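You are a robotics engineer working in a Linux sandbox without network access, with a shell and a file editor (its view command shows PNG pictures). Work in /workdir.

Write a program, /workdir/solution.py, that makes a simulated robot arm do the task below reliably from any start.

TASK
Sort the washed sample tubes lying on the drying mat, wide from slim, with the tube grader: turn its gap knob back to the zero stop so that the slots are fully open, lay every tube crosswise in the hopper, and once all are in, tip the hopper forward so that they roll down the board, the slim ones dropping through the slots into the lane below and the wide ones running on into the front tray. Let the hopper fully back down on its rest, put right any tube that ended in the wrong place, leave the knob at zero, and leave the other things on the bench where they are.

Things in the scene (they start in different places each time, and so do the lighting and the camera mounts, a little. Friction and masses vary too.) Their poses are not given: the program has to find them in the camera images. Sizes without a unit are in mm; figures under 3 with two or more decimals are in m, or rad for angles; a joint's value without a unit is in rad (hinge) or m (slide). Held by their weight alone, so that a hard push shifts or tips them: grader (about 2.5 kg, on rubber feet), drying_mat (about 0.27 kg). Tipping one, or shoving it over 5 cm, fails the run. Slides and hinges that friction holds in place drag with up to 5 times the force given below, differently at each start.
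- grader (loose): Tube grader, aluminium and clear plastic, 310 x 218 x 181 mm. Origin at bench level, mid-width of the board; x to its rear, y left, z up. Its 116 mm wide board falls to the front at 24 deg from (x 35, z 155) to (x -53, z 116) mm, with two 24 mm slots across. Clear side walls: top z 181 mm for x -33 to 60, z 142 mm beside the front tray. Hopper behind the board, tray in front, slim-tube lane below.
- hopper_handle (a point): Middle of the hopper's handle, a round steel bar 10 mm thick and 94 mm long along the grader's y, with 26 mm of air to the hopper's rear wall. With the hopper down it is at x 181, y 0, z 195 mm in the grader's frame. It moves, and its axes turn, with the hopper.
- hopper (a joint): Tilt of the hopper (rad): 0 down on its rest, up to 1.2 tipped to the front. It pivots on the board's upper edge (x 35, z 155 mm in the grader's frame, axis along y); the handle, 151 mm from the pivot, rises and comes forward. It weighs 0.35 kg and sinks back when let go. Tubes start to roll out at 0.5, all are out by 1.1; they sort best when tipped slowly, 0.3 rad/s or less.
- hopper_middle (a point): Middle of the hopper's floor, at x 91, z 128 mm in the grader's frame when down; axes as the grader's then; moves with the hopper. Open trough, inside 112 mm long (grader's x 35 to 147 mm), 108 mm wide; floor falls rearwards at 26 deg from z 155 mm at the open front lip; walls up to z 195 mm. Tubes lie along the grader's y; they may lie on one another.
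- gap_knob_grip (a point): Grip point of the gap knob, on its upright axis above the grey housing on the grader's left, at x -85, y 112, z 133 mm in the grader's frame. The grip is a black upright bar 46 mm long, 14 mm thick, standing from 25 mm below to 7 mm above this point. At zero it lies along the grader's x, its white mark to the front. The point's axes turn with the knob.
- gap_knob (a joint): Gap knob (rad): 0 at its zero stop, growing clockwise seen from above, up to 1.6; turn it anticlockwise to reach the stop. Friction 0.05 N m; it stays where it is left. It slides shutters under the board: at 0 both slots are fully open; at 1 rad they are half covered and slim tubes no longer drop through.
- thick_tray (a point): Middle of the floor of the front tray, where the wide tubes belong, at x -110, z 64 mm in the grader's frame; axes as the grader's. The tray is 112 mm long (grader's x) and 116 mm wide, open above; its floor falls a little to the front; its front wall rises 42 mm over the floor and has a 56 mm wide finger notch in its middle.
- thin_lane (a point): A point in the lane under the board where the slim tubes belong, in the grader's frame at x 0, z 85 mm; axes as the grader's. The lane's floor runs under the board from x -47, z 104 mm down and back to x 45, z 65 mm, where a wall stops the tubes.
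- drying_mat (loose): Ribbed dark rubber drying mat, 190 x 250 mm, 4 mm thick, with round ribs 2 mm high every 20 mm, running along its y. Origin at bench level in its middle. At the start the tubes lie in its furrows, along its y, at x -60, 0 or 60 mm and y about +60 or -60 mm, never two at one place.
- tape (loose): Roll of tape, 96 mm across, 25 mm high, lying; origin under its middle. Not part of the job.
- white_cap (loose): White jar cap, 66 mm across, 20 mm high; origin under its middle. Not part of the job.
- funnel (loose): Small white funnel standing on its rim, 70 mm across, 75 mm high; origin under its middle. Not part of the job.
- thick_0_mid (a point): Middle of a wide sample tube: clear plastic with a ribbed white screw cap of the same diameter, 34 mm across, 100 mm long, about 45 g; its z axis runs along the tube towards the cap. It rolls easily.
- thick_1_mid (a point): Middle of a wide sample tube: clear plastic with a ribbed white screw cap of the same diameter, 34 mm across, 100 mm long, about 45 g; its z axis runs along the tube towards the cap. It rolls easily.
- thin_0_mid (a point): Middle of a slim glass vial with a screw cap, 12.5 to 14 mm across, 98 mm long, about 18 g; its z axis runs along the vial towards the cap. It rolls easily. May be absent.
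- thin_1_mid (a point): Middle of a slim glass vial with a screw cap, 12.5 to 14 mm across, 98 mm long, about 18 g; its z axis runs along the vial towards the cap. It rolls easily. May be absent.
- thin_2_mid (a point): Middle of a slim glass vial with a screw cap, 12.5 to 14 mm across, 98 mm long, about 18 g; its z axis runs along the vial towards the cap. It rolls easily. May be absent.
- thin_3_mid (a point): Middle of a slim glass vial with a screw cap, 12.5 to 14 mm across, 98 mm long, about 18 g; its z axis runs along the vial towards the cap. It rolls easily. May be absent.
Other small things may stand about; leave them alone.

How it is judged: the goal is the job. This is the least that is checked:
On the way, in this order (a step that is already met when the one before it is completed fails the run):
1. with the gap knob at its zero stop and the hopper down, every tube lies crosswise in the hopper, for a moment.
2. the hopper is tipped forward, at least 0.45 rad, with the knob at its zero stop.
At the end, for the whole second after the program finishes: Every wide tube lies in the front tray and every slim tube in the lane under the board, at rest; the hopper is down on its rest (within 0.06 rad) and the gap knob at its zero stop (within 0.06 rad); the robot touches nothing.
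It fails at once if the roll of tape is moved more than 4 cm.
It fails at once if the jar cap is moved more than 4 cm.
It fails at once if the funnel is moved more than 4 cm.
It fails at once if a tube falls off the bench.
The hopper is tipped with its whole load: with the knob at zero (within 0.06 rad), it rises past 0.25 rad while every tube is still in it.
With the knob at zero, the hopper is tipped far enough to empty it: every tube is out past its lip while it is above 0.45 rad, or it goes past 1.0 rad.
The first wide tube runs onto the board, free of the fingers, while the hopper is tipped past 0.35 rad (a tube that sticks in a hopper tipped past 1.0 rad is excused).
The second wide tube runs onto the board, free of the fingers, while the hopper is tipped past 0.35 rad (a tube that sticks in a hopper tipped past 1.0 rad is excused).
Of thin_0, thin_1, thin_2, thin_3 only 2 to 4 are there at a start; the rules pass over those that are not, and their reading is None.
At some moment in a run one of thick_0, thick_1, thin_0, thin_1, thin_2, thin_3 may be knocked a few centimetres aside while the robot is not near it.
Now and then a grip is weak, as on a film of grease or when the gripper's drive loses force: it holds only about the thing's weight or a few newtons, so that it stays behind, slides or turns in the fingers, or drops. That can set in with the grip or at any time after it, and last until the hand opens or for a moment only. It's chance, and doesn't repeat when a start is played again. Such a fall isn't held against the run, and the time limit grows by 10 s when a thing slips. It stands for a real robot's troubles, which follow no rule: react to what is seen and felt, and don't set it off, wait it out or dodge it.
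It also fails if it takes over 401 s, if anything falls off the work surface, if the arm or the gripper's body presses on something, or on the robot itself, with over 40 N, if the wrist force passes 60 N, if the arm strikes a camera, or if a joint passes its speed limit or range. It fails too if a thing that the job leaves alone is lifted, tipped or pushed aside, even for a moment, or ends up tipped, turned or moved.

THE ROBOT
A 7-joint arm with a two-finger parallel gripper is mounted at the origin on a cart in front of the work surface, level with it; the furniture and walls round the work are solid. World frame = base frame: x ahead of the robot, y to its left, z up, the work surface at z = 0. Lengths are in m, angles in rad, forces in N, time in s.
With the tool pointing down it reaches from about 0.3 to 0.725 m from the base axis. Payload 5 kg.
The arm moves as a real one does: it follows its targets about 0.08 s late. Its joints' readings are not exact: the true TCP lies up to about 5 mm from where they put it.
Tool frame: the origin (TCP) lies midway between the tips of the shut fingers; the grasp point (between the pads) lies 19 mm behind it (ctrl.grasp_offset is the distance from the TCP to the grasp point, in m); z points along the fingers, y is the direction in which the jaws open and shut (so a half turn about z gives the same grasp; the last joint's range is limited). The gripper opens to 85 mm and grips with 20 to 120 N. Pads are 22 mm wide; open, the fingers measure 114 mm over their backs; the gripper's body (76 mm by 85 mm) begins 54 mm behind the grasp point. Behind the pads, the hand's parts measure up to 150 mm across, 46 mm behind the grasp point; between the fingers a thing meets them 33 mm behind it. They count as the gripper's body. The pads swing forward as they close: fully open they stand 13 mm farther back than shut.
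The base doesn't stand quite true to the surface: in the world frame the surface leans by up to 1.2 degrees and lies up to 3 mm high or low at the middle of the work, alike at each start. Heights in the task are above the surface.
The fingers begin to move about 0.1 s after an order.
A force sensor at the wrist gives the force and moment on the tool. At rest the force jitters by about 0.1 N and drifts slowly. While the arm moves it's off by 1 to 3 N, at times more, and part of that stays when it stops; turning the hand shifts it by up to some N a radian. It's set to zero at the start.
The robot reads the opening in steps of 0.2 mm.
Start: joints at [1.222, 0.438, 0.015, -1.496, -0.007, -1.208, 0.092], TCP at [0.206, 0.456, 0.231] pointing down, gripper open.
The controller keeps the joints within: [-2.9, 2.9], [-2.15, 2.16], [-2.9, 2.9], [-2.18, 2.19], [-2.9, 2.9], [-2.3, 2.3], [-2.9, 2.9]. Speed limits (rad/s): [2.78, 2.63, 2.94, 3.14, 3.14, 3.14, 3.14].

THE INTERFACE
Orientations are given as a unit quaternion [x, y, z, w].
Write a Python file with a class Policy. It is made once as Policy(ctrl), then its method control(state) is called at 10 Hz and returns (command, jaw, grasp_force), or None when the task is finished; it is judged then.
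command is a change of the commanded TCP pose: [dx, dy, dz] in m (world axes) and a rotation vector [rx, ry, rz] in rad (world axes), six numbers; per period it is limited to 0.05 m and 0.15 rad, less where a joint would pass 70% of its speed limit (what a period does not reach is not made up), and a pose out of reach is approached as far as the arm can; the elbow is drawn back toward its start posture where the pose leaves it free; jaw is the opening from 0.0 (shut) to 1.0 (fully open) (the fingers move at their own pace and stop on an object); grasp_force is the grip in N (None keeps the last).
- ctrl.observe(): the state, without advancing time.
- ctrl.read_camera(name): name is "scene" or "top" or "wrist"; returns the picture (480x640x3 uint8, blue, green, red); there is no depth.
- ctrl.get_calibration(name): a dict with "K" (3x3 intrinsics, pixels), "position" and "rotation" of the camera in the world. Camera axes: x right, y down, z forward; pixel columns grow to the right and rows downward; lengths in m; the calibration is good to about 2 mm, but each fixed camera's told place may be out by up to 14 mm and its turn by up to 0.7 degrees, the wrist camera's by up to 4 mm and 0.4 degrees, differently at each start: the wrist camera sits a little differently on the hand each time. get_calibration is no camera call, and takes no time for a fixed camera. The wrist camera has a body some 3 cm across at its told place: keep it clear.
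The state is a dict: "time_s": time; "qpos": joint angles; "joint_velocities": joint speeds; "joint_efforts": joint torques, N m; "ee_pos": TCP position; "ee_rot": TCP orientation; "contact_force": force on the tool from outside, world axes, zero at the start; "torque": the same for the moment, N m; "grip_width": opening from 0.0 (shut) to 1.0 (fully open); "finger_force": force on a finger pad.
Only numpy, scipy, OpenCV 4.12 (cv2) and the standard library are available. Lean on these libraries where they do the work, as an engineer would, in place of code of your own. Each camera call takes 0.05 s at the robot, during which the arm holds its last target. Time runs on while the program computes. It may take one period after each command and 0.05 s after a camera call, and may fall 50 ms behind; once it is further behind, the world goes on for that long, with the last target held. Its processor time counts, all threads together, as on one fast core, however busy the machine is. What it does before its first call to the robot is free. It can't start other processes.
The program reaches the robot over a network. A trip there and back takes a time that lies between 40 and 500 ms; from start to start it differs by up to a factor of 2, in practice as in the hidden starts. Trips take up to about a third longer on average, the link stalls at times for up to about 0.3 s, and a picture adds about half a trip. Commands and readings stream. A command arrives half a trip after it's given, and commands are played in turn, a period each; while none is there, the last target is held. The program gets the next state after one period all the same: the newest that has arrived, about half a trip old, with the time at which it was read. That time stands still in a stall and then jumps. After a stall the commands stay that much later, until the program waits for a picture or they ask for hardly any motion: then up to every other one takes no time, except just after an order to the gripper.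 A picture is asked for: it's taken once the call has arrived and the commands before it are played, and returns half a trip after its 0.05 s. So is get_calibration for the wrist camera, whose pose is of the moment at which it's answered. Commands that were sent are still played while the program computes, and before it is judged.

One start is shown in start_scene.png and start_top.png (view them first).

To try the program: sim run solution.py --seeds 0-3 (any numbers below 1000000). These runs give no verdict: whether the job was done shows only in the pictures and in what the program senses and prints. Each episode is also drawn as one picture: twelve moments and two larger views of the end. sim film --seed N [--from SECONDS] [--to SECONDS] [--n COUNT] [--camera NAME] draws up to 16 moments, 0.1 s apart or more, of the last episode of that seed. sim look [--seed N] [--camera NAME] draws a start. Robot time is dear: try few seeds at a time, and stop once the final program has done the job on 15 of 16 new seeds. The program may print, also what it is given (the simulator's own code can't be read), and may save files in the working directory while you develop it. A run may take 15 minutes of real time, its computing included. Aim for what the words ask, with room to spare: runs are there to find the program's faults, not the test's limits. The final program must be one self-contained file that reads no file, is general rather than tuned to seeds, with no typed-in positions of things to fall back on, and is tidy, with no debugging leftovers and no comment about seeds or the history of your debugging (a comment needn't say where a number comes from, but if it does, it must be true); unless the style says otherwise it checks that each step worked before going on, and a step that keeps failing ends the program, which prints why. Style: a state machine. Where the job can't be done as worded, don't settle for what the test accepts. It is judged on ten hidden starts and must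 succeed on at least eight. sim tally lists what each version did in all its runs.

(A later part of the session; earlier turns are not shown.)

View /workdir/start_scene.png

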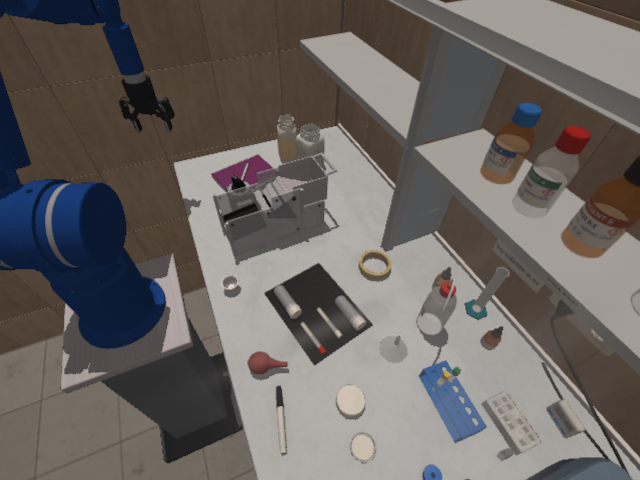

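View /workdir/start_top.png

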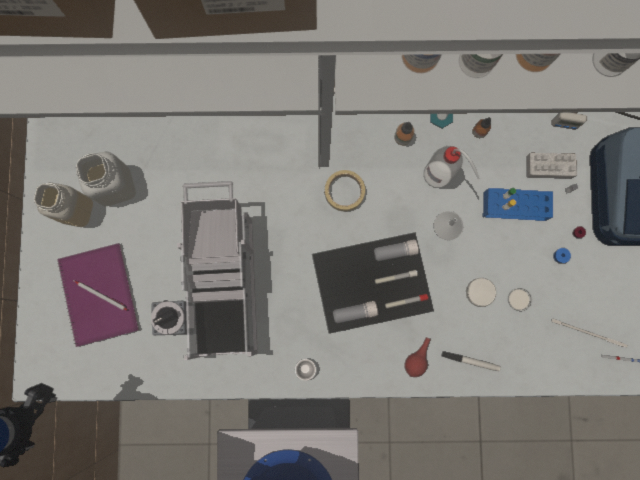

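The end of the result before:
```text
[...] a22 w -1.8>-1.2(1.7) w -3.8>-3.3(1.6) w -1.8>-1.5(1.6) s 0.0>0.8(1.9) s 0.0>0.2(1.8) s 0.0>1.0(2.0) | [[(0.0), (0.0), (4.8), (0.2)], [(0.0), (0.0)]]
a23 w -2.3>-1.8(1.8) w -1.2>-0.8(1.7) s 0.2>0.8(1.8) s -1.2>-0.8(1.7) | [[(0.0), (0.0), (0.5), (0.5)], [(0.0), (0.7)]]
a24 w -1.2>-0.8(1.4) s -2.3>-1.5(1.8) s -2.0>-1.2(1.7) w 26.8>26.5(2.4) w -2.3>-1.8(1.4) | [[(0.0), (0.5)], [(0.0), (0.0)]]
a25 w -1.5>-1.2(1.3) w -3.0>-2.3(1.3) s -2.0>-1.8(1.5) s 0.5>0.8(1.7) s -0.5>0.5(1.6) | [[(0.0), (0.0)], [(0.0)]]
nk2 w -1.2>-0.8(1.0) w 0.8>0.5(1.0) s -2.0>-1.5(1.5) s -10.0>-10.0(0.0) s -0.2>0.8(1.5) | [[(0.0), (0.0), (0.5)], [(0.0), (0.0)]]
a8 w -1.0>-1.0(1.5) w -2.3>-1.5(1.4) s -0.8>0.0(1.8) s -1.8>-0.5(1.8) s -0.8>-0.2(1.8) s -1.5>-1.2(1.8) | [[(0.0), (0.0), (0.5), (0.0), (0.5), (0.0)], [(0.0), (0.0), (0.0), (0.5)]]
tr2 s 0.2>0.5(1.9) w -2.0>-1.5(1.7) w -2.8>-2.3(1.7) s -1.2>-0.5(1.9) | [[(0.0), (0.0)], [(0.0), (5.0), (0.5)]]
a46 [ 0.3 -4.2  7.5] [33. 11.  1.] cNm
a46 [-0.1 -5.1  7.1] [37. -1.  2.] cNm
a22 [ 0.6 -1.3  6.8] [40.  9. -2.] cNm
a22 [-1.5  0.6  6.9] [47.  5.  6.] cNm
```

```bash
cd /workdir/dev; cat vision.py policy.py > ../solution.py; cd ..; awk 'length>120 {print NR": "$0}' solution.py; wc -l solution.py; diff <(cat dev/vision_v3.py dev/policy_v3.py) solution.py; python3 -m pyflakes solution.py 2>&1 | head
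```

```bash
cd /workdir; cat dev/policy.py | head -520
```

```bash
cd /workdir; tail -n +521 dev/policy.py
```

```text
1493 solution.py
357,360c357,361
<     steps = []
<     for s in (1, -1):
<         rim = strip + up * 0.85 * radius * np.sign(half - s * eye[0])
<         inner, outer = (view.sample(view.project(tube.frame(rim + np.outer(shifts + s * x, [1, 0, 0])[:, None])))
---
> 
>     def step(end, height):
>         """The fall in brightness past an end, at a share of the radius towards the camera, and the level outside."""
>         rim = strip + up * height * radius
>         inner, outer = (view.sample(view.project(tube.frame(rim + np.outer(shifts + end * x, [1, 0, 0])[:, None])))
362,363c363,371
<         steps.append(np.log((inner + 15) / (outer + 15)).clip(0) * (outer < DARK_LEVEL))
<     return np.array(steps)
---
>         return np.log((inner + 15) / (outer + 15)).clip(0), outer
> 
>     def contrast(end):
>         face_shows = end * eye[0] > half
>         outline, ground = step(end, -0.7 if face_shows else 0.85)
>         # A shaded end face has a second edge on its near side, which must not be taken for the outline.
>         return (outline + 0.7 * face_shows * step(end, 0.7)[0]) * (ground < DARK_LEVEL)
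> 
>     return np.array([contrast(1), contrast(-1)])
653a662
> SENSOR_TO_TCP = 0.18
694c703
<         self.blocked_at = None      # where the last guarded motion met something
---
>         self.blocked_at = self.blocked_moment = None    # TCP and moment about it when a guarded motion met something
709a719,723
>     def moment(self):
>         """The outside moment about the TCP."""
>         return self.state["torque"] - np.cross(self.tool.rot[:, 2] * SENSOR_TO_TCP, self.force)
> 
>     @property
774c788
<         start, rest = self.pose, self.force
---
>         start, rest, rest_moment = self.pose, self.force, self.moment
781c795
<         self.blocked_at = self.tool.pos
---
>         self.blocked_at, self.blocked_moment = self.tool.pos, self.moment - rest_moment
851d864
< RIM_OFFSET = 0.7 * MM       # on its way down the hand keeps about this far to the left of its target
902a916
>         self.drift = 0.5 * MM       # how far to the left of its target a tube comes down
999c1013
<             rest = arm.state["torque"][2]
---
>             rest = arm.moment[2]
1006c1020
<             self.felt_stop = rest - arm.state["torque"][2] > STOP_TORQUE
---
>             self.felt_stop = rest - arm.moment[2] > STOP_TORQUE
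1286c1300
<         waypoints = [self.over_grader(x, -self.overhang - RIM_OFFSET, 0.222)]
---
>         waypoints = [self.over_grader(x, -self.overhang - self.drift, 0.222)]
1297c1311
<         y = -self.overhang - RIM_OFFSET
---
>         y = -self.overhang - self.drift
1307c1321,1323
<             self.report("the tube caught on the way down")
---
>             left = arm.blocked_moment @ self.grader.rot[:, 0] > 0
>             self.report(f"the tube's {'left' if left else 'right'} end caught on the way down")
>             self.drift += 2 * MM if left else -2 * MM
1410,1413d1425
<         if self.hopper_changes(self.empty_view, view) and not self.tries["empty the hopper"]:
<             self.attempt("empty the hopper", 1)
<             self.report("the hopper does not look empty and down")
<             return State.TIP_HOPPER
1421a1434,1437
>         if self.hopper_changes(self.empty_view, view) and not self.tries["empty the hopper"]:
>             self.attempt("empty the hopper", 1)
>             self.report("the hopper does not look empty and down")
>             return State.TIP_HOPPER
```

```text


# ---------------------------------------------------------------- planning

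TIP_BELOW_AXIS = {WIDE: 7 * MM, SLIM: 3.8 * MM}
FINGER_ROOM = {WIDE: 6 * MM, SLIM: 8.5 * MM}
ENOUGH_ROOM = 2 * MM

# Where the hand's axis goes in the tube's frame, how far the fingertips go below the tube's axis,
# the opening, the least room between a finger and anything else, and the width once gripped.
Grasp = namedtuple("Grasp", "along across depth opening room width")
# The shut fingers come down at `start` in the tube's frame and push it along its axis to `end`,
# which should leave it at `goal`. `free` says that nothing is known to be in their way.
Slide = namedtuple("Slide", "cost tube start end free goal")

# The hand's underside behind the fingers, in the tool frame: links, body and camera.
HAND_POINTS = np.array([*product((-19, 19), range(-44, 45, 8), [-45]), *product((-19, 19), range(-68, 69, 8), [-65]),
                        *product(range(-38, 39, 9), (-43, 43), [-73]),
                        *product(range(60, 101, 8), (-18, 0, 18), [-124])]) * MM
# Footprints and heights of the grader's tall parts: x from, x to, y from, y to, top.
GRADER_BLOCKS = np.array([(-174, -38, -74, -56, 146), (-174, -38, 56, 74, 146), (-38, 192, -74, -53, 200),
                          (-38, 192, 53, 74, 200), (143, 192, -56, 56, 203), (-127, -43, 74, 154, 146)]) * MM


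def hits_grader(grader, pose):
    x, y, z = grader.local(Frame(pose[:3], hand_rotation(pose).as_matrix())(HAND_POINTS)).T[:, :, None]
    x0, x1, y0, y1, top = GRADER_BLOCKS.T
    return ((x > x0) & (x < x1) & (y > y0) & (y < y1) & (z < top)).any()


def gripped_width(kind):
    return 2 * BODY_RADIUS[kind] - MM


def obstacles(tube, tubes, clutter=()):
    """Discs (x, y, radius) in a tube's frame that stand for the other tubes and the clutter near it."""
    discs = [(*p[:2], BODY_RADIUS[other.kind]) for other in tubes if other is not tube
             for p in tube.frame.local(axis_points(other, 0.9))]
    near = tube.frame.local(np.reshape(clutter, (-1, 3)))
    own = (np.abs(near[:, :2]) < [HALF_LENGTH[tube.kind] + 4 * MM, RADIUS[tube.kind] + 4 * MM]).all(1)
    discs += [(x, y, 0) for x, y, _ in near[~own & (np.hypot(*near.T[:2]) < 0.13)]]
    return np.reshape(discs, (-1, 3))


def plan_grasp(kind, discs):
    """The grasp that leaves the fingers most room between a tube and the obstacles."""
    radius = BODY_RADIUS[kind]
    x, y, size = discs.T
    plans = []
    for along in np.array([0, 8, -8, 16, -16, 24, -24, 30, -30]) * MM:
        beside = np.abs(x - along) < PAD_HALF_WIDTH + 7 * MM
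        gaps = np.abs(y) - size - radius - TIP_THICKNESS
        rooms = [np.min(gaps[beside & side] / 2, initial=FINGER_ROOM[kind]) for side in (y > 0, y <= 0)]
        least = min(rooms)
        left, right = np.clip(rooms, 1.5 * MM, max(least, 0) + 4 * MM)
        plans.append((0.03 * abs(along) - min(least, 3.5 * MM),
                      Grasp(along, (left - right) / 2, TIP_BELOW_AXIS[kind], 2 * radius + left + right, least,
                            gripped_width(kind))))
    return min(plans)[1]


def plan_slides(tube, discs, centre):
    """Ways to push a crowded tube along its axis until it can be gripped, favouring those towards `centre`."""
    x, y, size = discs.T
    half = HALF_LENGTH[tube.kind]
    for way, across in product((1, -1), (0, 3 * MM, -3 * MM)):
        for shift in np.arange(16, 81, 8) * MM:
            if plan_grasp(tube.kind, discs - [way * shift, 0, 0]).room > 3 * MM:
                shift += 5 * MM
                start, end = -way * (half + PAD_HALF_WIDTH + 8 * MM), way * (shift - half - PAD_HALF_WIDTH)
                swept = np.abs(x - (start + end) / 2) < abs(end - start) / 2 + PAD_HALF_WIDTH + 7 * MM
                blocked = swept & (np.abs(y - across) < 1.2 * size + TIP_THICKNESS + 2 * MM)
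                bumped = (np.abs(x - way * shift) < half) & (np.abs(y) < 0.8 * (size + RADIUS[tube.kind]))
                goal = Tube(tube.kind, tube.frame * Frame([way * shift, 0, 0]))
                cost = (shift + 3 * abs(across) + np.linalg.norm(goal.frame.pos - centre)
                        + 0.08 * bumped.any() + 0.2 * blocked.any())
                if not (blocked & (size > 0)).any():
                    yield Slide(cost, tube, (start, across), (end, across), not blocked.any(), goal)
                break


def resting_places(kinds):
    """(x, z, radius) of tubes that have rolled into the hopper one after another, in a single layer."""
    down = np.array([np.cos(HOPPER_SLOPE), -np.sin(HOPPER_SLOPE)])
    normal = np.array([-down[1], down[0]])
    radii = np.array([RADIUS[kind] for kind in kinds])
    first = (HOPPER_REAR - PIVOT[0] - radii[0] * (1 + normal[0])) / down[0]
    runs = first - np.r_[0, np.cumsum(2 * np.sqrt(radii[1:] * radii[:-1]))]
    return np.c_[PIVOT[::2] + np.outer(runs, down) + np.outer(radii, normal), radii]


def hopper_release(load, kind, depth):
    """(x, z) of a tube's axis when it is let go, the fingertips just clear of the floor and the load."""
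    *others, (x, _, radius) = resting_places([*load, kind])
    finger = radius + 13 * MM
    if x < PIVOT[0] + 12 * MM:
        # It would come to rest at the very lip: lay it on top of the load, towards the rear wall.
        return 108 * MM, max(z + r for _, z, r in others) + radius + 5 * MM
    x = min(x, 76 * MM if kind == WIDE else 58 * MM)
    floor = PIVOT[2] - max(x - finger - PIVOT[0], 0) * np.tan(HOPPER_SLOPE)
    tops = [z + r for other_x, z, r in others if other_x - r < x + finger]
    return x, max([floor, *tops]) + depth + 4 * MM


# ---------------------------------------------------------------- the arm

CREEP_SPEED = 2 * MM
CARRY_HEIGHT = 0.235
SHELF_CLEAR = 0.63
SENSOR_TO_TCP = 0.18


def hand_pose(pos, yaw, lean=0.0, pitch=0.0):
    """A hand pose: TCP position, heading of the tool's x axis, lean about that axis, and its dip."""
    return np.r_[pos, yaw, lean, pitch]


def hand_rotation(pose):
    return Rotation.from_euler("ZYX", [pose[3], pose[5], np.pi - pose[4]])


def pose_at(frame, x, y, z):
    """The hand at a point of a frame, pointing down the frame's z with its own x along the frame's.

    Far out it leans back towards the base, for the reach and to keep the wrist off the shelf.
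    """
    pos = frame([x, y, z])
    back = np.clip((np.hypot(*pos[:2]) - 0.68) / 0.33, 0, 0.35)
    tilt = Rotation.from_rotvec(back * unit(np.cross(pos, [0, 0, 1])))
    yaw, pitch, roll = (tilt * Rotation.from_matrix(frame.rot)).as_euler("ZYX")
    return hand_pose(pos, yaw, -roll, pitch)


def overhead(pose):
    """The pose at carrying height over another, drawn back from under the shelf."""
    return np.r_[min(pose[0], SHELF_CLEAR), pose[1], CARRY_HEIGHT, pose[3:]]


def pad_setback(opening):
    """How far the fingertips stand behind the TCP at an opening."""
    return PAD_SWING * (opening / MAX_OPENING) ** 2.7


class Arm:
    """Motions, gripper and cameras. The motions are generators of commands."""

    def __init__(self, ctrl):
        self.ctrl = ctrl
        self.state = ctrl.observe()
        self.opening, self.grip_force = MAX_OPENING, 40.0
        self.blocked_at = self.blocked_moment = None    # TCP and moment about it when a guarded motion met something
        self.pose = hand_pose(self.tool.pos, self.tool.yaw)
        self.rotation = Rotation.from_quat(self.state["ee_rot"])
        told = ctrl.get_calibration("wrist")
        self.intrinsics = told["K"]
        self.mount = self.tool.inverse() * quat_frame(told["position"], told["rotation"])

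    @property
    def tool(self):
        return quat_frame(self.state["ee_pos"], self.state["ee_rot"])

    @property
    def force(self):
        return np.array(self.state["contact_force"])

    @property
    def moment(self):
        """The outside moment about the TCP."""
        return self.state["torque"] - np.cross(self.tool.rot[:, 2] * SENSOR_TO_TCP, self.force)

    @property
    def width(self):
        return self.state["grip_width"] * MAX_OPENING

    @property
    def firm(self):
        """Whether the pads press on something about as hard as they were told to."""
        return self.state["finger_force"] > 0.4 * self.grip_force

    def raised(self, height):
        """The present target, lifted to at least a height."""
        return hand_pose([*self.pose[:2], max(self.pose[2], height)], *self.pose[3:])

    def step(self, pose):
        rotation = hand_rotation(pose)
        command = np.r_[pose[:3] - self.pose[:3], (rotation * self.rotation.inv()).as_rotvec()]
        self.pose, self.rotation = np.array(pose), rotation
        return command, self.opening / MAX_OPENING, self.grip_force

    def wait(self, seconds):
        for _ in range(round(seconds / PERIOD)):
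            yield self.step(self.pose)

    def path(self, waypoints, speed, spin):
        """One pose per period through the waypoints, with eased starts, stops and corners."""
        knots = np.array([self.pose, *waypoints])
        legs = np.diff(knots, axis=0)
        durations = np.maximum(np.linalg.norm(legs[:, :3], axis=1) / speed, np.abs(legs[:, 3:]).max(1) / spin)
        times = np.r_[0, np.cumsum(durations + 1e-6)]
        ticks = np.linspace(0, times[-1], int(np.ceil(times[-1] / PERIOD)) + 1)
        window = np.hanning(9 if speed > 0.1 else 5)[1:-1]
        steps = [np.convolve(np.diff(np.interp(ticks, times, axis)), window / window.sum()) for axis in knots.T]
        return self.pose + np.cumsum(np.transpose(steps), axis=0)

    def move(self, *waypoints, speed=0.25, spin=1.0, abort=None):
        """Follow the waypoints; False if abort() cut the motion short."""
        for pose in self.path(waypoints, speed, spin):
            if abort is not None and abort():
                return False
            yield self.step(pose)
        return True

    def settle(self, tolerance=1.5 * MM, abort=None):
        """Wait until the readings have caught up with the target and stay there."""
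        calm, last_time = 0, None
        for _ in range(25):
            if abort is not None and abort():
                return False
            if self.state["time_s"] != last_time:
                last_time = self.state["time_s"]
                off = np.linalg.norm(self.state["ee_pos"] - self.pose[:3])
                turned = (Rotation.from_quat(self.state["ee_rot"]) * self.rotation.inv()).magnitude()
                calm = calm + 1 if off < tolerance and turned < 6 * tolerance else 0
            if calm >= 3:
                break
            yield self.step(self.pose)
        return True

    def go(self, *waypoints, tolerance=1.5 * MM, **options):
        """Move through free space and settle."""
        yield from self.move(*waypoints, **options)
        yield from self.settle(tolerance)

    def feel(self, *waypoints, speed, limit=6.0):
        """Move close to things; at an unexpected force, go back to the start and return False."""
        start, rest, rest_moment = self.pose, self.force, self.moment

        def blocked():
            return np.linalg.norm(self.force - rest) > limit

        if (yield from self.move(*waypoints, speed=speed, abort=blocked)) and (yield from self.settle(abort=blocked)):
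            return True
        self.blocked_at, self.blocked_moment = self.tool.pos, self.moment - rest_moment
        yield from self.go(start, speed=0.1, tolerance=3 * MM)
        return False

    def creep(self, target, clearance, limit=2.5):
        """Creep down to the target; on touching something, stop `clearance` above that instead."""
        rest = self.force[2]

        def touching():
            return self.force[2] - rest > limit

        if (yield from self.move(target, speed=CREEP_SPEED, abort=touching)) and (
                yield from self.settle(abort=touching)):
            return
        # Joint friction keeps the hand pressed down after a short retreat, so draw well back first.
        up = -self.tool.rot[:, 2]
        touched = self.state["ee_pos"]
        yield from self.move(hand_pose(touched + up * 16 * MM, *target[3:]), speed=0.1)
        yield from self.wait(0.4)
        yield from self.go(hand_pose(touched + up * clearance, *target[3:]), speed=0.015)

    def grip(self, opening, force=None):
        """Order an opening and wait until the fingers have got there or stopped on something."""
        before = self.width
        self.opening = min(opening, MAX_OPENING)
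        self.grip_force = force or self.grip_force
        still, last = 0, (self.state["time_s"], before)
        for _ in range(30):
            yield self.step(self.pose)
            if self.state["time_s"] != last[0]:
                started = abs(self.width - before) > MM or abs(self.width - self.opening) < MM
                still = still + 1 if started and abs(self.width - last[1]) < 0.3 * MM else 0
                last = (self.state["time_s"], self.width)
            if still >= 2:
                break

    def top_view(self):
        told = self.ctrl.get_calibration("top")
        return View(self.ctrl.read_camera("top"), told["K"], quat_frame(told["position"], told["rotation"]))

    def wrist_view(self):
        """A wrist picture with the hand masked out."""
        image = self.ctrl.read_camera("wrist")
        self.state = self.ctrl.observe()
        view = View(image, self.intrinsics, self.tool * self.mount)
        gap, tip = self.width / 2 - 1.5 * MM, -pad_setback(self.width) - MM
        finger = [(x, y, z) for x in (-PAD_HALF_WIDTH, PAD_HALF_WIDTH)
                  for y, z in ((gap, tip), (gap + 0.012, tip), (gap, tip - 0.04), (gap + 0.025, tip - 0.02))]
        links = [(x, y, z) for x in (-0.02, 0.018)
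                 for y, z in ((gap, tip - 0.04), (gap + 0.03, tip - 0.03), (0.08, -0.07), (0.015, -0.07))]
        for part, side in product((finger, links), (1, -1)):
            view.usable[view.covered(self.tool(np.multiply(part, [1, side, 1]))) > 0] = 0
        view.usable[450:] = 0
        return view

    def calibrate_mount(self):
        """Correct the wrist camera's place on the hand by where it sees the open pads."""
        view = View(self.ctrl.read_camera("wrist"), self.intrinsics, self.mount)
        pads, share = fit_rigid(view, PAD_EDGES, Frame(), (4 * MM, 4 * MM, 4 * MM, 0, 0, 0), (14, 8, 4))
        if share >= 0.8:
            self.mount = pads.inverse() * self.mount
        return share >= 0.8


# ---------------------------------------------------------------- the job

TRAY_VIEWPOINT = (-0.11, -0.055, 0.22)
FULL_TILT = 1.1
STOP_TORQUE = 0.3           # N m, more than the knob's friction can be
VIAL_SIGN = 0.04


class Failure(Exception):
    """A step can't be done; the message says why."""


class State(Enum):
    SURVEY = auto()         # top picture: grader, mat, number of tubes
    FIND_GRADER = auto()
    CHECK_KNOB = auto()
    TURN_KNOB = auto()
    VIEW_EMPTY = auto()     # picture of the empty grader, to compare later ones with
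    CHOOSE_TUBE = auto()
    SEARCH_BENCH = auto()   # for tubes that have left the mat
    AIM = auto()            # close look at the chosen tube
    SLIDE_TUBE = auto()     # away from a neighbour that leaves no room for a finger
    TAKE_TUBE = auto()
    CHECK_GRIP = auto()     # where the tube sits in the fingers, seen over the dark mat
    LOAD_TUBE = auto()
    CHECK_LOAD = auto()
    PUT_ON_MAT = auto()
    TIP_HOPPER = auto()
    INSPECT = auto()
    CLEAR_TRAY = auto()     # take out what lies in the tray
    PUT_RIGHT = auto()      # a missorted tube into the tray or through the slot
    DONE = auto()


class Place(Enum):
    MAT = auto()
    BENCH = auto()
    TRAY = auto()
    BOARD = auto()


class Policy:
    def __init__(self, ctrl):
        self.arm = Arm(ctrl)
        self.home = self.arm.pose
        self.grader = self.dial = self.mat = self.knob_angle = None
        self.first_top = self.first_mat = self.clutter = None
        self.viewpoint = self.viewed_grader = self.empty_view = self.last_view = None
        self.on_mat = []            # tubes last seen on the mat
        self.outside = Counter()    # tubes known to be outside the grader, by kind
        self.missing = Counter()    # tubes that were searched for in vain
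        self.false_leads = []       # places on the bench where a close look showed no tube
        self.load = []              # kinds in the hopper, in the order of loading
        self.felt_stop = self.tipped = False
        self.tube = self.place = self.grasp = self.slide = self.overhang = None
        self.clearing = False       # the tray is being emptied
        self.released = False
        self.drift = 0.5 * MM       # how far to the left of its target a tube comes down
        self.tries = Counter()
        self.handlers = {state: getattr(self, state.name.lower()) for state in State if state != State.DONE}
        self.commands = self.run()

    def control(self, state):
        self.arm.state = state
        return next(self.commands, None)

    def run(self):
        state = State.SURVEY
        try:
            while state != State.DONE:
                self.report(state.name)
                state = yield from self.handlers[state]()
            self.report("done: the tubes are sorted")
        except Failure as failure:
            self.report(f"giving up in {state.name}: {failure}")

    def report(self, text):
        print(f"{self.arm.state['time_s']:6.1f} s  {text}")

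    def attempt(self, step, limit):
        self.tries[step] += 1
        if self.tries[step] > limit:
            raise Failure(f"could not {step} in {limit} tries")

    @property
    def tray(self):
        return self.grader * Frame(TRAY_MIDDLE, turn("y", -TRAY_SLOPE))

    def over_grader(self, x, y, z, yaw=np.pi / 2, lean=0.0):
        return hand_pose(self.grader([x, y, z]), self.grader.yaw + yaw, lean)

    def over_mat(self, x, y, z, pitch=0.0):
        return hand_pose(self.mat([x, y, z]), self.mat.yaw + np.pi / 2, 0, pitch)

    def look_from(self, *waypoints, tolerance=2 * MM):
        """Rise clear of everything, open the hand and take a wrist picture at the last waypoint."""
        if self.arm.pose[2] < CARRY_HEIGHT - 0.02:
            yield from self.arm.move(overhead(self.arm.pose), speed=0.2)
        self.arm.opening = MAX_OPENING
        yield from self.arm.go(*waypoints, tolerance=tolerance)
        return self.arm.wrist_view()

    # ---- grader and knob

    def survey(self):
        self.attempt("find the grader and the mat", 3)
        top = self.arm.top_view()
        self.grader, mat = rough_grader(top), find_mat(top)
        if self.grader is None or mat is None or not self.arm.calibrate_mount():
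            yield from self.arm.go(self.arm.pose + [0.01, -0.03, 0.02, 0.3, 0, 0])
            return State.SURVEY
        self.first_top, self.home = top, self.arm.pose
        self.mat = self.first_mat = mat
        self.clutter = self.mat.local(pale_outlines(top, self.mat))
        tubes = find_tubes(top, self.mat * Frame([0, 0, MAT_TOP]), MAT_HALF, yaws=CROSSWISE)
        self.outside = Counter(tube.kind for tube in tubes) | Counter({WIDE: 2, SLIM: 2})
        self.report(f"{self.outside[WIDE]} wide and {self.outside[SLIM]} slim tubes")
        return State.FIND_GRADER

    def find_grader(self):
        self.attempt("measure the grader", 3)
        x = 0.02 * self.tries["measure the grader"] - 0.01
        view = yield from self.look_from(self.arm.raised(0.29), self.over_grader(x, -0.01, 0.31), tolerance=1.3 * MM)
        grader, share = locate(view, GRADER_EDGES, self.grader)
        if share < 0.55:
            return State.FIND_GRADER
        self.grader = grader
        return State.CHECK_KNOB

    def check_knob(self):
        self.attempt("see the knob at zero", 6)
        self.arm.opening = MAX_OPENING
        x = KNOB[0] - 0.035 + 0.005 * self.tries["see the knob at zero"]
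        yield from self.arm.go(self.over_grader(x, KNOB[1], 0.2, yaw=0))
        view = self.arm.wrist_view()
        self.dial, _ = fit_rigid(view, DIAL_EDGES, self.grader, (4 * MM, 4 * MM, 0, 0, 0, 0), (10, 5, 3))
        self.knob_angle = read_knob(view, self.dial)
        if self.knob_angle is None:
            return State.CHECK_KNOB
        self.report(f"knob seen at {self.knob_angle:.2f} rad{', stop felt' if self.felt_stop else ''}")
        # The picture is good to a few hundredths of a radian; a stop that was felt is more exact.
        at_stop = self.tries["turn the knob to its stop"] and self.knob_angle < (0.07 if self.felt_stop else 0.02)
        return State.VIEW_EMPTY if at_stop else State.TURN_KNOB

    def turn_knob(self):
        self.attempt("turn the knob to its stop", 4)
        arm, height, opening = self.arm, KNOB[2] - 13 * MM, 38 * MM

        def pose(z, angle):
            return hand_pose(self.dial([*KNOB[:2], z]), self.grader.yaw - angle)

        arm.opening, self.felt_stop = opening, False
        yield from arm.go(pose(KNOB_TOP + 15 * MM, self.knob_angle), tolerance=2.5 * MM)
        if (yield from arm.feel(pose(height, self.knob_angle), speed=0.04)):
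            rest = arm.moment[2]
            yield from arm.grip(0, 25)
            yield from arm.move(pose(height, min(0.08, self.knob_angle)), spin=0.6, speed=0.05)
            # A little past zero, so that the stop sets the angle; the fingers give that much.
            past = 0.02 + 0.01 * self.tries["turn the knob to its stop"]
            yield from arm.move(pose(height, -past), spin=0.2, speed=0.05)
            yield from arm.wait(0.8)
            self.felt_stop = rest - arm.moment[2] > STOP_TORQUE
            yield from arm.grip(opening)
        yield from arm.move(pose(0.18, 0) if arm.pose[3] > self.grader.yaw else arm.raised(0.185), speed=0.1)
        return State.CHECK_KNOB

    def view_empty(self):
        self.viewpoint = self.over_grader(0.03, -0.035, 0.275)
        self.empty_view = self.last_view = yield from self.look_from(self.viewpoint, tolerance=1.3 * MM)
        self.grader = self.viewed_grader = self.track_grader(self.empty_view)
        return State.CHOOSE_TUBE

    def track_grader(self, view):
        grader, share = fit_rigid(view, GRADER_EDGES, self.grader, (3 * MM, 3 * MM, 0, 0, 0, 0.01), (10, 6, 3))
        return grader if share > 0.4 else self.grader

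    def follow_grader(self):
        """A picture from the viewpoint, which is moved along with the grader if that has shifted."""
        view = yield from self.look_from(self.viewpoint, tolerance=1.3 * MM)
        self.grader = self.track_grader(view)
        shift = self.grader * self.viewed_grader.inverse()
        moved = hand_pose(shift(self.viewpoint[:3]), self.viewpoint[3] + shift.yaw)
        if np.linalg.norm(moved[:3] - self.viewpoint[:3]) < 1.5 * MM:
            return view
        self.viewpoint, self.viewed_grader = moved, self.grader
        return (yield from self.look_from(moved, tolerance=1.3 * MM))

    # ---- picking up

    def choose_tube(self):
        view = yield from self.look_from(self.over_mat(0, 0, CARRY_HEIGHT), tolerance=2.5 * MM)
        mat, share = locate(view, MAT_EDGES, self.mat)
        if share < 0.5:
            self.attempt("measure the mat", 3)
            return State.CHOOSE_TUBE
        self.mat = mat
        self.on_mat = find_tubes(view, self.mat * Frame([0, 0, MAT_TOP]), MAT_HALF)
        self.outside |= Counter(tube.kind for tube in self.on_mat)
        if self.clearing:
            return State.CLEAR_TRAY
        if self.on_mat:
            # The wide tubes go in first, to lie at the hopper's rear and follow the slim ones down the board.
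            self.tube = max(self.on_mat, key=lambda tube: (
                RADIUS[tube.kind], plan_grasp(tube.kind, obstacles(tube, self.on_mat)).room))
            self.place = Place.MAT
            return State.AIM
        if +self.outside:
            return State.SEARCH_BENCH
        return State.INSPECT if self.tipped else State.TIP_HOPPER

    def search_bench(self):
        """With the arm back at its start, and so its shadow too, a stray tube is what is new in the top picture."""
        self.attempt("fetch a tube from the bench", 5)
        arm = self.arm
```

```text
        via = hand_pose(self.grader([0, 0, 0.3]), self.home[3])
        above_home = hand_pose([*self.home[:2], 0.3], self.home[3])
        yield from arm.go(arm.raised(0.28), via, above_home, self.home, tolerance=2 * MM)
        top = arm.top_view()
        yield from arm.move(above_home, via)
        # The mat, which both cameras have measured, takes out the top camera's calibration error.
        top_mat = find_mat(top) or self.first_mat
        to_world = self.mat * top_mat.inverse()
        patches = new_on_bench(self.first_top, top, (self.first_mat, top_mat), to_world.inverse() * self.grader)
        for patch in sorted(patches, key=lambda patch: abs(patch.length - 0.105)):
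            if patch.area < 700 * MM ** 2 or not 0.06 < patch.length < 0.25:
                continue
            kind, frame = stray_tube(top, patch, +self.outside)
            frame = to_world * frame
            in_reach = REACH[0] < np.hypot(*frame.pos[:2]) < REACH[1] and frame.pos[0] > self.grader([-0.25, 0, 0])[0]
            self.tube, self.place = self.facing(Tube(kind, frame)), Place.BENCH
            if in_reach and self.tube and sum(np.linalg.norm(frame.pos - p) < 0.03 for p in self.false_leads) < 2:
                return State.AIM
        self.report(f"not found within reach on the bench: {dict(+self.outside)}")
        self.missing, self.outside = self.missing + self.outside, Counter()
        return State.INSPECT if self.tipped else State.TIP_HOPPER

    def facing(self, tube):
        """The tube with its x axis the way the hand's can go: camera to the left if the grader allows.

        None if the hand has no room either way.
        """
        ends = [tube.frame, tube.frame * Frame(rot=turn("z", np.pi))]
        for frame in sorted(ends, key=lambda frame: abs(frame.yaw - 0.6)):
            if abs(frame.yaw) < 2.2 and not hits_grader(self.grader, pose_at(frame, 0, 0, -TIP_BELOW_AXIS[tube.kind])):
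                return Tube(tube.kind, frame)
        return None

    def aim(self):
        self.attempt("pick up a tube", 6)
        arm, sought = self.arm, self.facing(self.tube)
        if sought is None:
            raise Failure("a tube lies too close to the grader for the hand")
        hover = pose_at(sought.frame, -0.045, 0, 0.075)
        if hits_grader(self.grader, hover):
            hover = pose_at(sought.frame, 0, 0, 0.075)
        yield from arm.go(*([] if self.in_the_open(hover) else [overhead(hover)]), hover, tolerance=1.8 * MM)
        view = arm.wrist_view()
        coloured = coloured_things(view, 0) & view.usable
        if self.place == Place.MAT:
            tubes = find_tubes(view, self.mat * Frame([0, 0, MAT_TOP]), MAT_HALF)
        else:
            view.usable &= 1 - coloured
            retry = any(np.linalg.norm(sought.frame.pos - p) < 0.04 for p in self.false_leads)
            tubes = find_tubes(view, sought.frame * Frame([0, 0, -RADIUS[sought.kind]]),
                               (0.05, 0.04) if retry else (0.025, 0.016), [sought.kind],
                               ALL_YAWS if retry else np.radians(np.arange(-15, 16, 3)), dark=False)[:1]
        tubes = [self.facing(tube) or tube for tube in tubes]
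        same = [tube for tube in tubes if tube.kind == sought.kind
                and (self.place == Place.BENCH or np.linalg.norm(tube.frame.pos - sought.frame.pos) < 0.02)]
        if not same:
            if self.place == Place.BENCH:
                self.false_leads.append(sought.frame.pos)
            return State.CHOOSE_TUBE
        self.tube = same[0]
        self.on_mat = [tube for tube in self.on_mat if not overlap(tube, self.tube)]
        outline = coloured - cv2.erode(coloured, np.ones((3, 3)))
        height = sought.frame.pos[2] - RADIUS[sought.kind] + CLUTTER_HEIGHT
        clutter = np.r_[self.mat(self.clutter), mask_points(view, outline, height)]
        self.grasp = plan_grasp(self.tube.kind, obstacles(self.tube, tubes, clutter))
        if self.grasp.room < ENOUGH_ROOM and self.tries["pick up a tube"] < 5:
            self.slide = min(self.possible_slides(tubes, clutter), key=lambda slide: slide.cost, default=None)
            if self.slide is not None:
                return State.SLIDE_TUBE
        return State.TAKE_TUBE

    def possible_slides(self, tubes, clutter):
        for tube in tubes:
            discs = obstacles(tube, tubes, clutter)
            if plan_grasp(tube.kind, discs).room < ENOUGH_ROOM:
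                for slide in plan_slides(tube, discs, self.mat.pos):
                    # From the bench, a tube would not climb the mat's edge but shove the mat along.
                    on_mat = (np.abs(self.mat.local(axis_points(slide.goal))[:, :2]) < MAT_HALF).all(1).any()
                    if self.place == Place.MAT or not on_mat:
                        yield slide

    def in_the_open(self, pose):
        """Whether the hand can come and go there on a slant, as it can over the mat well away from the grader."""
        return self.place == Place.MAT and pose[3] > 0.5 and self.grader.local(pose[:3])[1] < -0.19

    def slide_tube(self):
        arm, (_, tube, start, end, free, _) = self.arm, self.slide
        height = -0.25 * RADIUS[tube.kind] if self.place == Place.MAT else 0
        arm.opening = 0
        yield from arm.go(pose_at(tube.frame, *start, 0.06), pose_at(tube.frame, *start, 0.025), speed=0.12)
        if (yield from arm.feel(pose_at(tube.frame, *start, height), speed=0.02 if free else CREEP_SPEED)):
            yield from arm.feel(pose_at(tube.frame, *end, height), speed=0.025)
            backed_off = arm.pose + np.r_[tube.frame.rot[:, 0] * np.sign(start[0]) * 4 * MM, 0, 0, 0]
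            yield from arm.move(backed_off, speed=0.03)
        yield from arm.move(arm.raised(0.06), speed=0.1)
        return State.CHOOSE_TUBE

    def at_tube(self, height, aside=0.0):
        """The hand placed so that its fingertips, once they grip, are at a height over the tube's axis."""
        grasp = self.grasp
        return pose_at(self.tube.frame, grasp.along, grasp.across + aside, height - pad_setback(grasp.width))

    def part_tubes(self):
        """In the tray, work the rear finger in behind the front tube, pushing the others up the slope.

        Between two wide tubes that touch, friction may stop the finger; the grasp then fails.
        """
        arm = self.arm
        ahead, top = (5 * MM, 20 * MM) if self.tube.kind == WIDE else (22 * MM, 24 * MM)
        yield from arm.go(self.at_tube(top + 0.02, ahead), self.at_tube(top, ahead), speed=0.04)
        if self.tube.kind == WIDE:
            yield from arm.creep(self.at_tube(12 * MM, ahead), 1.5 * MM)
            yield from arm.creep(self.at_tube(2 * MM), 1.5 * MM, limit=6)
        else:
            # A wide tube overhangs the vial: come down ahead of it, just over the vial, then push it back.
            yield from arm.creep(self.at_tube(6 * MM, ahead), 1.5 * MM)
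            back = self.tube.frame.rot[:, 1] * -ahead
            yield from arm.feel(arm.pose + np.r_[back, 0, 0, 0], speed=0.005, limit=10)

    def close_on_tube(self):
        """Lower the open fingers round the tube and close them; False if they didn't get down or hold nothing."""
        arm, grasp, kind = self.arm, self.grasp, self.tube.kind
        crowded = grasp.room < ENOUGH_ROOM
        routine = self.place == Place.MAT or (self.place, kind) == (Place.BENCH, WIDE)
        if crowded and self.place == Place.TRAY:
            yield from self.part_tubes()
        else:
            yield from arm.go(self.at_tube(0.035 if crowded else RADIUS[kind] + 10 * MM), speed=0.12)
        if routine and not crowded and self.tries["pick up a tube"] <= 2:
            if not (yield from arm.feel(self.at_tube(-grasp.depth), speed=0.03 if grasp.room > 3.5 * MM else 0.008)):
                return False
            yield from arm.grip(0, 40)
            return self.holding()
        # A fingertip may meet something hard, so the depth is found by touch.
        if not crowded:
            yield from arm.go(self.at_tube(RADIUS[kind] + 3 * MM), speed=0.03)
        swing = pad_setback(grasp.opening) - pad_setback(grasp.width)
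        yield from arm.creep(self.at_tube(-8 * MM if kind == WIDE else -12 * MM), 1.5 * MM + swing)
        self.grasp = grasp._replace(depth=-self.tube.frame.local(arm.pose[:3])[2] - pad_setback(grasp.width))
        if self.grasp.depth < 0:
            return False    # closing on the tube's shoulders would wedge the hand upwards
        yield from arm.grip(0, 20)
        return self.holding()

    def take_tube(self):
        arm, (kind, frame) = self.arm, self.tube
        in_grader = self.place in (Place.TRAY, Place.BOARD)
        arm.opening = self.grasp.opening
        if in_grader:
            yield from arm.move(overhead(self.at_tube(0.07)), self.at_tube(0.07), speed=0.15)
        gripped = yield from self.close_on_tube()
        self.overhang = self.see_overhang(10 * MM) if gripped and self.place == Place.MAT else None
        if not (gripped and arm.firm):
            yield from arm.grip(self.grasp.opening)
            yield from arm.move(self.at_tube(0.06), speed=0.08)
            return self.start_over()
        yield from arm.move(self.at_tube(0.045), speed=0.03 if in_grader else 0.1)
        if not self.in_the_open(arm.pose):
            yield from arm.move(self.at_tube(0.1), overhead(self.at_tube(0.1)), speed=0.2)
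        if not self.holding():
            return self.start_over()
        if in_grader:
            del self.tries["take a tube out of the tray"]
            self.outside[kind] = self.outside[kind] + 1 if self.tipped else max(self.outside[kind], 1)
        if abs(arm.pose[5]) > 0.05 or (self.place == Place.TRAY and kind == WIDE and self.tipped):
            return State.PUT_ON_MAT
        if in_grader and self.tipped and self.skew(frame) < 0.05:
            self.overhang = 0.0     # it stays between the same two walls
        return State.CHECK_GRIP if self.overhang is None else self.delivery()

    def start_over(self):
        self.report("no firm grip on the tube")
        return {Place.TRAY: State.CLEAR_TRAY, Place.BOARD: State.INSPECT}.get(self.place, State.CHOOSE_TUBE)

    def delivery(self):
        return State.PUT_RIGHT if self.tipped else State.LOAD_TUBE

    def holding(self):
        return abs(self.arm.width - self.grasp.width) < max(3 * MM, 0.1 * self.grasp.width)

    def see_overhang(self, reach):
        """How far the held tube's middle lies along the tool's x; None unless its end shows on a dark ground."""
        view = self.arm.wrist_view()
        shifts = np.arange(-reach, reach, 0.25 * MM) - self.grasp.along
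        held = Tube(self.tube.kind, self.arm.tool * Frame([0, 0, -self.grasp.depth]))
        contrast = end_contrast(view, held, shifts)[0]
        return shifts[contrast.argmax()] if contrast.max() > 0.5 else None

    def free_spot(self):
        """(x, y) of the stretch of furrow that is farthest from the tubes on the mat."""
        def room(spot):
            stretch = self.mat([(spot[0], spot[1] + y, 0) for y in np.linspace(-0.05, 0.05, 11)])
            return min([0.06, *(level_distance(stretch, axis_points(t)) - RADIUS[t.kind] for t in self.on_mat)])

        return max(product((0, 0.02, -0.02, 0.06, -0.06), (0, 0.05, -0.05)), key=room)

    def bring_over_mat(self):
        """Carry the held tube to a free spot low over the mat, and return the spot."""
        x, y = self.free_spot()
        y -= -self.grasp.along if self.overhang is None else self.overhang
        heights = (CARRY_HEIGHT, 0.06) if self.arm.pose[2] > 0.15 else (0.06,)
        yield from self.arm.go(*(self.over_mat(x, y, z, self.arm.pose[5]) for z in heights), tolerance=3 * MM)
        return x, y

    def check_grip(self):
        yield from self.bring_over_mat()
        if not self.holding():
            self.report("the tube slipped out")
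            return State.CHOOSE_TUBE
        self.overhang = self.see_overhang(25 * MM)
        return State.PUT_ON_MAT if self.overhang is None or abs(self.overhang) > 33 * MM else self.delivery()

    def put_on_mat(self):
        arm = self.arm
        x, y = yield from self.bring_over_mat()
        if self.holding():
            height = MAT_TOP + RADIUS[self.tube.kind] - self.grasp.depth + 5 * MM
            yield from arm.go(self.over_mat(x, y, height, arm.pose[5]), speed=0.03)
            yield from arm.grip(arm.width + 8 * MM)
        yield from arm.move(arm.raised(0.07), speed=0.08)
        return State.CHOOSE_TUBE

    # ---- loading and tipping

    def carry_to(self, x):
        """Bring the held tube in from the side and centre it between the walls; False if it was lost."""
        entry = x + 0.02 * (x > 0) * (x < 0.08)
        waypoints = [self.over_grader(x, -self.overhang - self.drift, 0.222)]
        if self.grader.local(self.arm.pose[:3])[1] < -0.1:
            waypoints[:0] = [self.over_grader(entry, y, CARRY_HEIGHT) for y in (-0.15, -0.04)]
        yield from self.arm.go(*waypoints)
        if not self.holding():
            self.report("the tube slipped out")
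        return self.holding()

    def lower_and_release(self, x, z):
        """Lower the held tube until its axis is at (x, 0, z) and let go; False if it caught on something."""
        arm = self.arm
        y = -self.overhang - self.drift
        # The hand strays sideways as its joints start to move, so they start slowly, above the rim.
        yield from arm.move(self.over_grader(x, y, 0.212), speed=0.015)
        final = self.over_grader(x, y, z - self.grasp.depth)
        down = yield from arm.feel(final, speed=0.04, limit=4.5)
        if not down and arm.blocked_at[2] < final[2] + 12 * MM:
            # It is well past the rim and has only touched down early.
            final[2] = arm.blocked_at[2] + 7 * MM
            down = yield from arm.feel(final, speed=0.04, limit=4.5)
        if not down:
            left = arm.blocked_moment @ self.grader.rot[:, 0] > 0
            self.report(f"the tube's {'left' if left else 'right'} end caught on the way down")
            self.drift += 2 * MM if left else -2 * MM
            self.attempt("lower a tube into the grader", 4)
            yield from arm.move(arm.raised(CARRY_HEIGHT + 0.02), speed=0.1)
            return False
        yield from arm.grip(2 * RADIUS[self.tube.kind] + 8 * MM)
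        yield from arm.move(arm.raised(CARRY_HEIGHT), speed=0.15)
        self.tries["pick up a tube"] = 0
        return True

    def load_tube(self):
        x, z = hopper_release(self.load, self.tube.kind, self.grasp.depth)
        self.released = False
        if (yield from self.carry_to(x)):
            view = self.arm.wrist_view()
            self.grader, _ = fit_rigid(view, GRADER_EDGES, self.grader, (MM, MM, 0, 0, 0, 0), (6, 4, 3))
            self.released = yield from self.lower_and_release(x, z)
            if not self.released and self.holding():
                return State.PUT_ON_MAT
        return State.CHECK_LOAD

    def hopper_changes(self, before, after):
        inside = after.covered(self.grader(box((0.04, -0.05, 0.14), (0.143, 0.05, 0.19)))) & after.usable
        patches = changes(before, after, inside, self.grader([0, 0, 0.15])[2], 0.035, 7, 11)
        return [patch for patch in patches if patch.area > 300 * MM ** 2 and patch.length > 30 * MM]

    def skew(self, frame):
        """The angle between a frame's x axis and the crosswise direction."""
        return abs(wrap(frame.yaw - self.grader.yaw - np.pi / 2, np.pi))

    def check_load(self):
        view = yield from self.look_from(self.viewpoint)
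        arrived, kind = self.hopper_changes(self.last_view, view), self.tube.kind
        self.last_view = view
        if arrived:
            self.outside[kind] -= 1
            if arrived[0].length > 80 * MM and self.skew(arrived[0].frame) > 0.35:
                self.report("a tube seems to lie askew in the hopper")
        else:
            self.report("the tube does not show in the hopper")
        if arrived or self.released:
            self.load.append(kind)
        fill = tray_fill(view, self.tray, 0)
        if fill > 10 * MM:
            self.report("a tube has run into the tray too early")
            escaped = WIDE if fill > 22 * MM else SLIM
            if (arrived or self.released) and escaped in self.load:
                self.load.remove(escaped)
            return State.CLEAR_TRAY
        return State.CHOOSE_TUBE

    def tip_hopper(self):
        self.attempt("tip the hopper", 4)
        arm, opening = self.arm, 24 * MM
        give = np.zeros(3)      # how far the hand has yielded, in the hopper's axes

        def pose(tilt, back=0.0):
            # The hand leans off the shelf, but turns far less than the hopper so as not to straighten the wrist.
            lean = 0.2 + 0.22 * tilt
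            bar = PIVOT + turn("y", -tilt) @ (HANDLE - PIVOT + give)
            return self.over_grader(*(bar + (13 * MM - back) * np.array([np.sin(lean), 0, -np.cos(lean)])), lean=lean)

        def swing(tilt, rate):
            """One period along the arc, yielding to forces across it; returns the tilt and the force along it."""
            force = (arm.force - rest) @ self.grader.rot @ turn("y", -tilt)
            outward = unit(HANDLE - PIVOT)
            # Pressing towards the pivot is allowed, as it holds the grader down; pulling would lift it.
            for axis, allowed in ((outward, (0, 4)), (np.array([0, 1, 0]), (-2, 2))):
                excess = force @ axis - np.clip(force @ axis, *allowed)
                give[:] = np.clip(give + 0.01 * MM * excess * axis, -10 * MM, 10 * MM)
            yield arm.step(pose(tilt + rate * PERIOD))
            return tilt + rate * PERIOD, force @ np.cross(outward, [0, 1, 0])

        def held():
            return arm.width > 5 * MM and arm.firm

        yield from arm.move(arm.raised(CARRY_HEIGHT))
        arm.opening = opening
        yield from arm.go(self.over_grader(0.1, -0.03, 0.27), pose(0, 0.065), pose(0, 0.03), tolerance=2 * MM)
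        rest, tilt, emptied = arm.force, 0.0, False
        if (yield from arm.feel(pose(0), speed=0.025)):
            yield from arm.grip(0, 20)
            while held() and tilt < FULL_TILT:
                tilt, _ = yield from swing(tilt, 0.2 if tilt < 0.35 else 0.12)
            for _ in range(8):
                yield from swing(tilt, 0)
            emptied, along = held(), 0.0
            while held() and tilt > 0.025 and not (tilt < 0.12 and along > 8):
                tilt, along = yield from swing(tilt, -0.25 if 0.2 < tilt < FULL_TILT - 0.06 else -0.07)
            yield from arm.wait(0.4)
            yield from arm.grip(opening if arm.width > 5 * MM else 0)
        yield from arm.move(pose(tilt, 0.065), speed=0.08)
        if not emptied:
            self.report("the grip on the handle did not hold")
            yield from self.follow_grader()
            return State.TIP_HOPPER
        self.tipped = True
        return State.INSPECT

    # ---- checking the result

    def inspect(self):
        self.attempt("get every tube into its place", 6)
        view = yield from self.follow_grader()
        above_tray = yield from self.look_from(self.over_grader(*TRAY_VIEWPOINT))
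        fill = tray_fill(above_tray, self.tray, RADIUS[WIDE])
        sign, _ = vial_sign(above_tray, self.tray, fill)
        if fill > 3.5 * RADIUS[WIDE]:
            del self.missing[WIDE]
        excess = fill - (2 - self.missing[WIDE]) * 2 * RADIUS[WIDE]
        if self.aim_at_board(view, wide_missing=excess < -8 * MM):
            return State.TAKE_TUBE
        if self.hopper_changes(self.empty_view, view) and not self.tries["empty the hopper"]:
            self.attempt("empty the hopper", 1)
            self.report("the hopper does not look empty and down")
            return State.TIP_HOPPER
        if abs(excess) > 4 * MM or sign > VIAL_SIGN:
            self.report("the tray does not hold just the wide tubes")
            self.attempt("get just the wide tubes into the tray", 1)
            return State.CLEAR_TRAY
        if +self.missing:
            raise Failure(f"the rest are sorted, but these tubes were never found: {dict(self.missing)}")
        return State.DONE

    def aim_at_board(self, view, wide_missing):
        """Choose a tube that has stayed on the board, if there is one. Vials seen through the slots lie crosswise."""
        board = self.grader * Frame(BOARD_MIDDLE, turn("y", -BOARD_SLOPE))
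        region = view.covered(board(box((-0.05, -0.052, 0), (0.045, 0.052, 0.02))))
        for patch in changes(self.empty_view, view, region, board.pos[2] + 0.01, 0.1, 7, 7):
            askew = self.skew(patch.frame) > 0.35
            kind = WIDE if wide_missing and patch.area > 2000 * MM ** 2 else SLIM
            if patch.length > 75 * MM and (askew or kind == WIDE):
                x, y, _ = board.local(patch.frame.pos)
                heading = patch.frame.yaw - self.grader.yaw if askew else np.pi / 2
                tube = self.facing(Tube(kind, board * Frame([x, y * askew, RADIUS[kind]], turn("z", heading))))
                if tube is None:
                    raise Failure("a tube is stuck on the board where the hand has no room")
                self.report(f"a {kind} tube is stuck on the board")
                self.tube, self.place = tube, Place.BOARD
                self.grasp = Grasp(0, 0, 10 * MM, gripped_width(kind) + 26 * MM, ENOUGH_ROOM, gripped_width(kind))
                return True
        return False

    def clear_tray(self):
        """Take tubes out from the front, one finger in the notch, until the wrong ones are gone."""
        view = yield from self.look_from(self.over_grader(*TRAY_VIEWPOINT))
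        fill = tray_fill(view, self.tray, RADIUS[WIDE])
        sign, vial = vial_sign(view, self.tray, fill)
        only_wide = abs(wrap(fill, 2 * RADIUS[WIDE])) < 4 * MM and sign < VIAL_SIGN
        self.clearing = fill > 6 * MM and not (self.tipped and only_wide)
        if not self.clearing:
            return State.CHOOSE_TUBE
        self.attempt("take a tube out of the tray", 3)
        kind = SLIM if fill < 30 * MM or (sign > VIAL_SIGN and vial < 22 * MM) else WIDE
        x = TRAY_FRONT + RADIUS[kind] + (0.5, -1.5, 2.5)[self.tries["take a tube out of the tray"] - 1] * MM
        z = RADIUS[kind] + TRAY_MIDDLE[2] - self.mat.local(self.tray.pos)[2]    # the mat gives the bench's plane
        self.tube, self.place = Tube(kind, self.tray * Frame([x, 0, z], turn("z", np.pi / 2))), Place.TRAY
        room = ENOUGH_ROOM if fill < 2 * RADIUS[kind] + 6 * MM else 0
        opening = gripped_width(kind) + (6 if kind == WIDE else 9) * MM
        self.grasp = Grasp(0, 0, TIP_BELOW_AXIS[kind], opening, room, gripped_width(kind))
        return State.TAKE_TUBE

    def put_right(self):
        x, z = (-0.097, 0.092) if self.tube.kind == WIDE else (UPPER_SLOT[0], UPPER_SLOT[2] + 15 * MM)
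        if (yield from self.carry_to(x)):
            if (yield from self.lower_and_release(x, z)):
                self.outside[self.tube.kind] -= 1
            else:
                return State.PUT_ON_MAT
        if self.clearing:
            return State.CLEAR_TRAY
        return State.CHOOSE_TUBE if +self.outside else State.INSPECT
```

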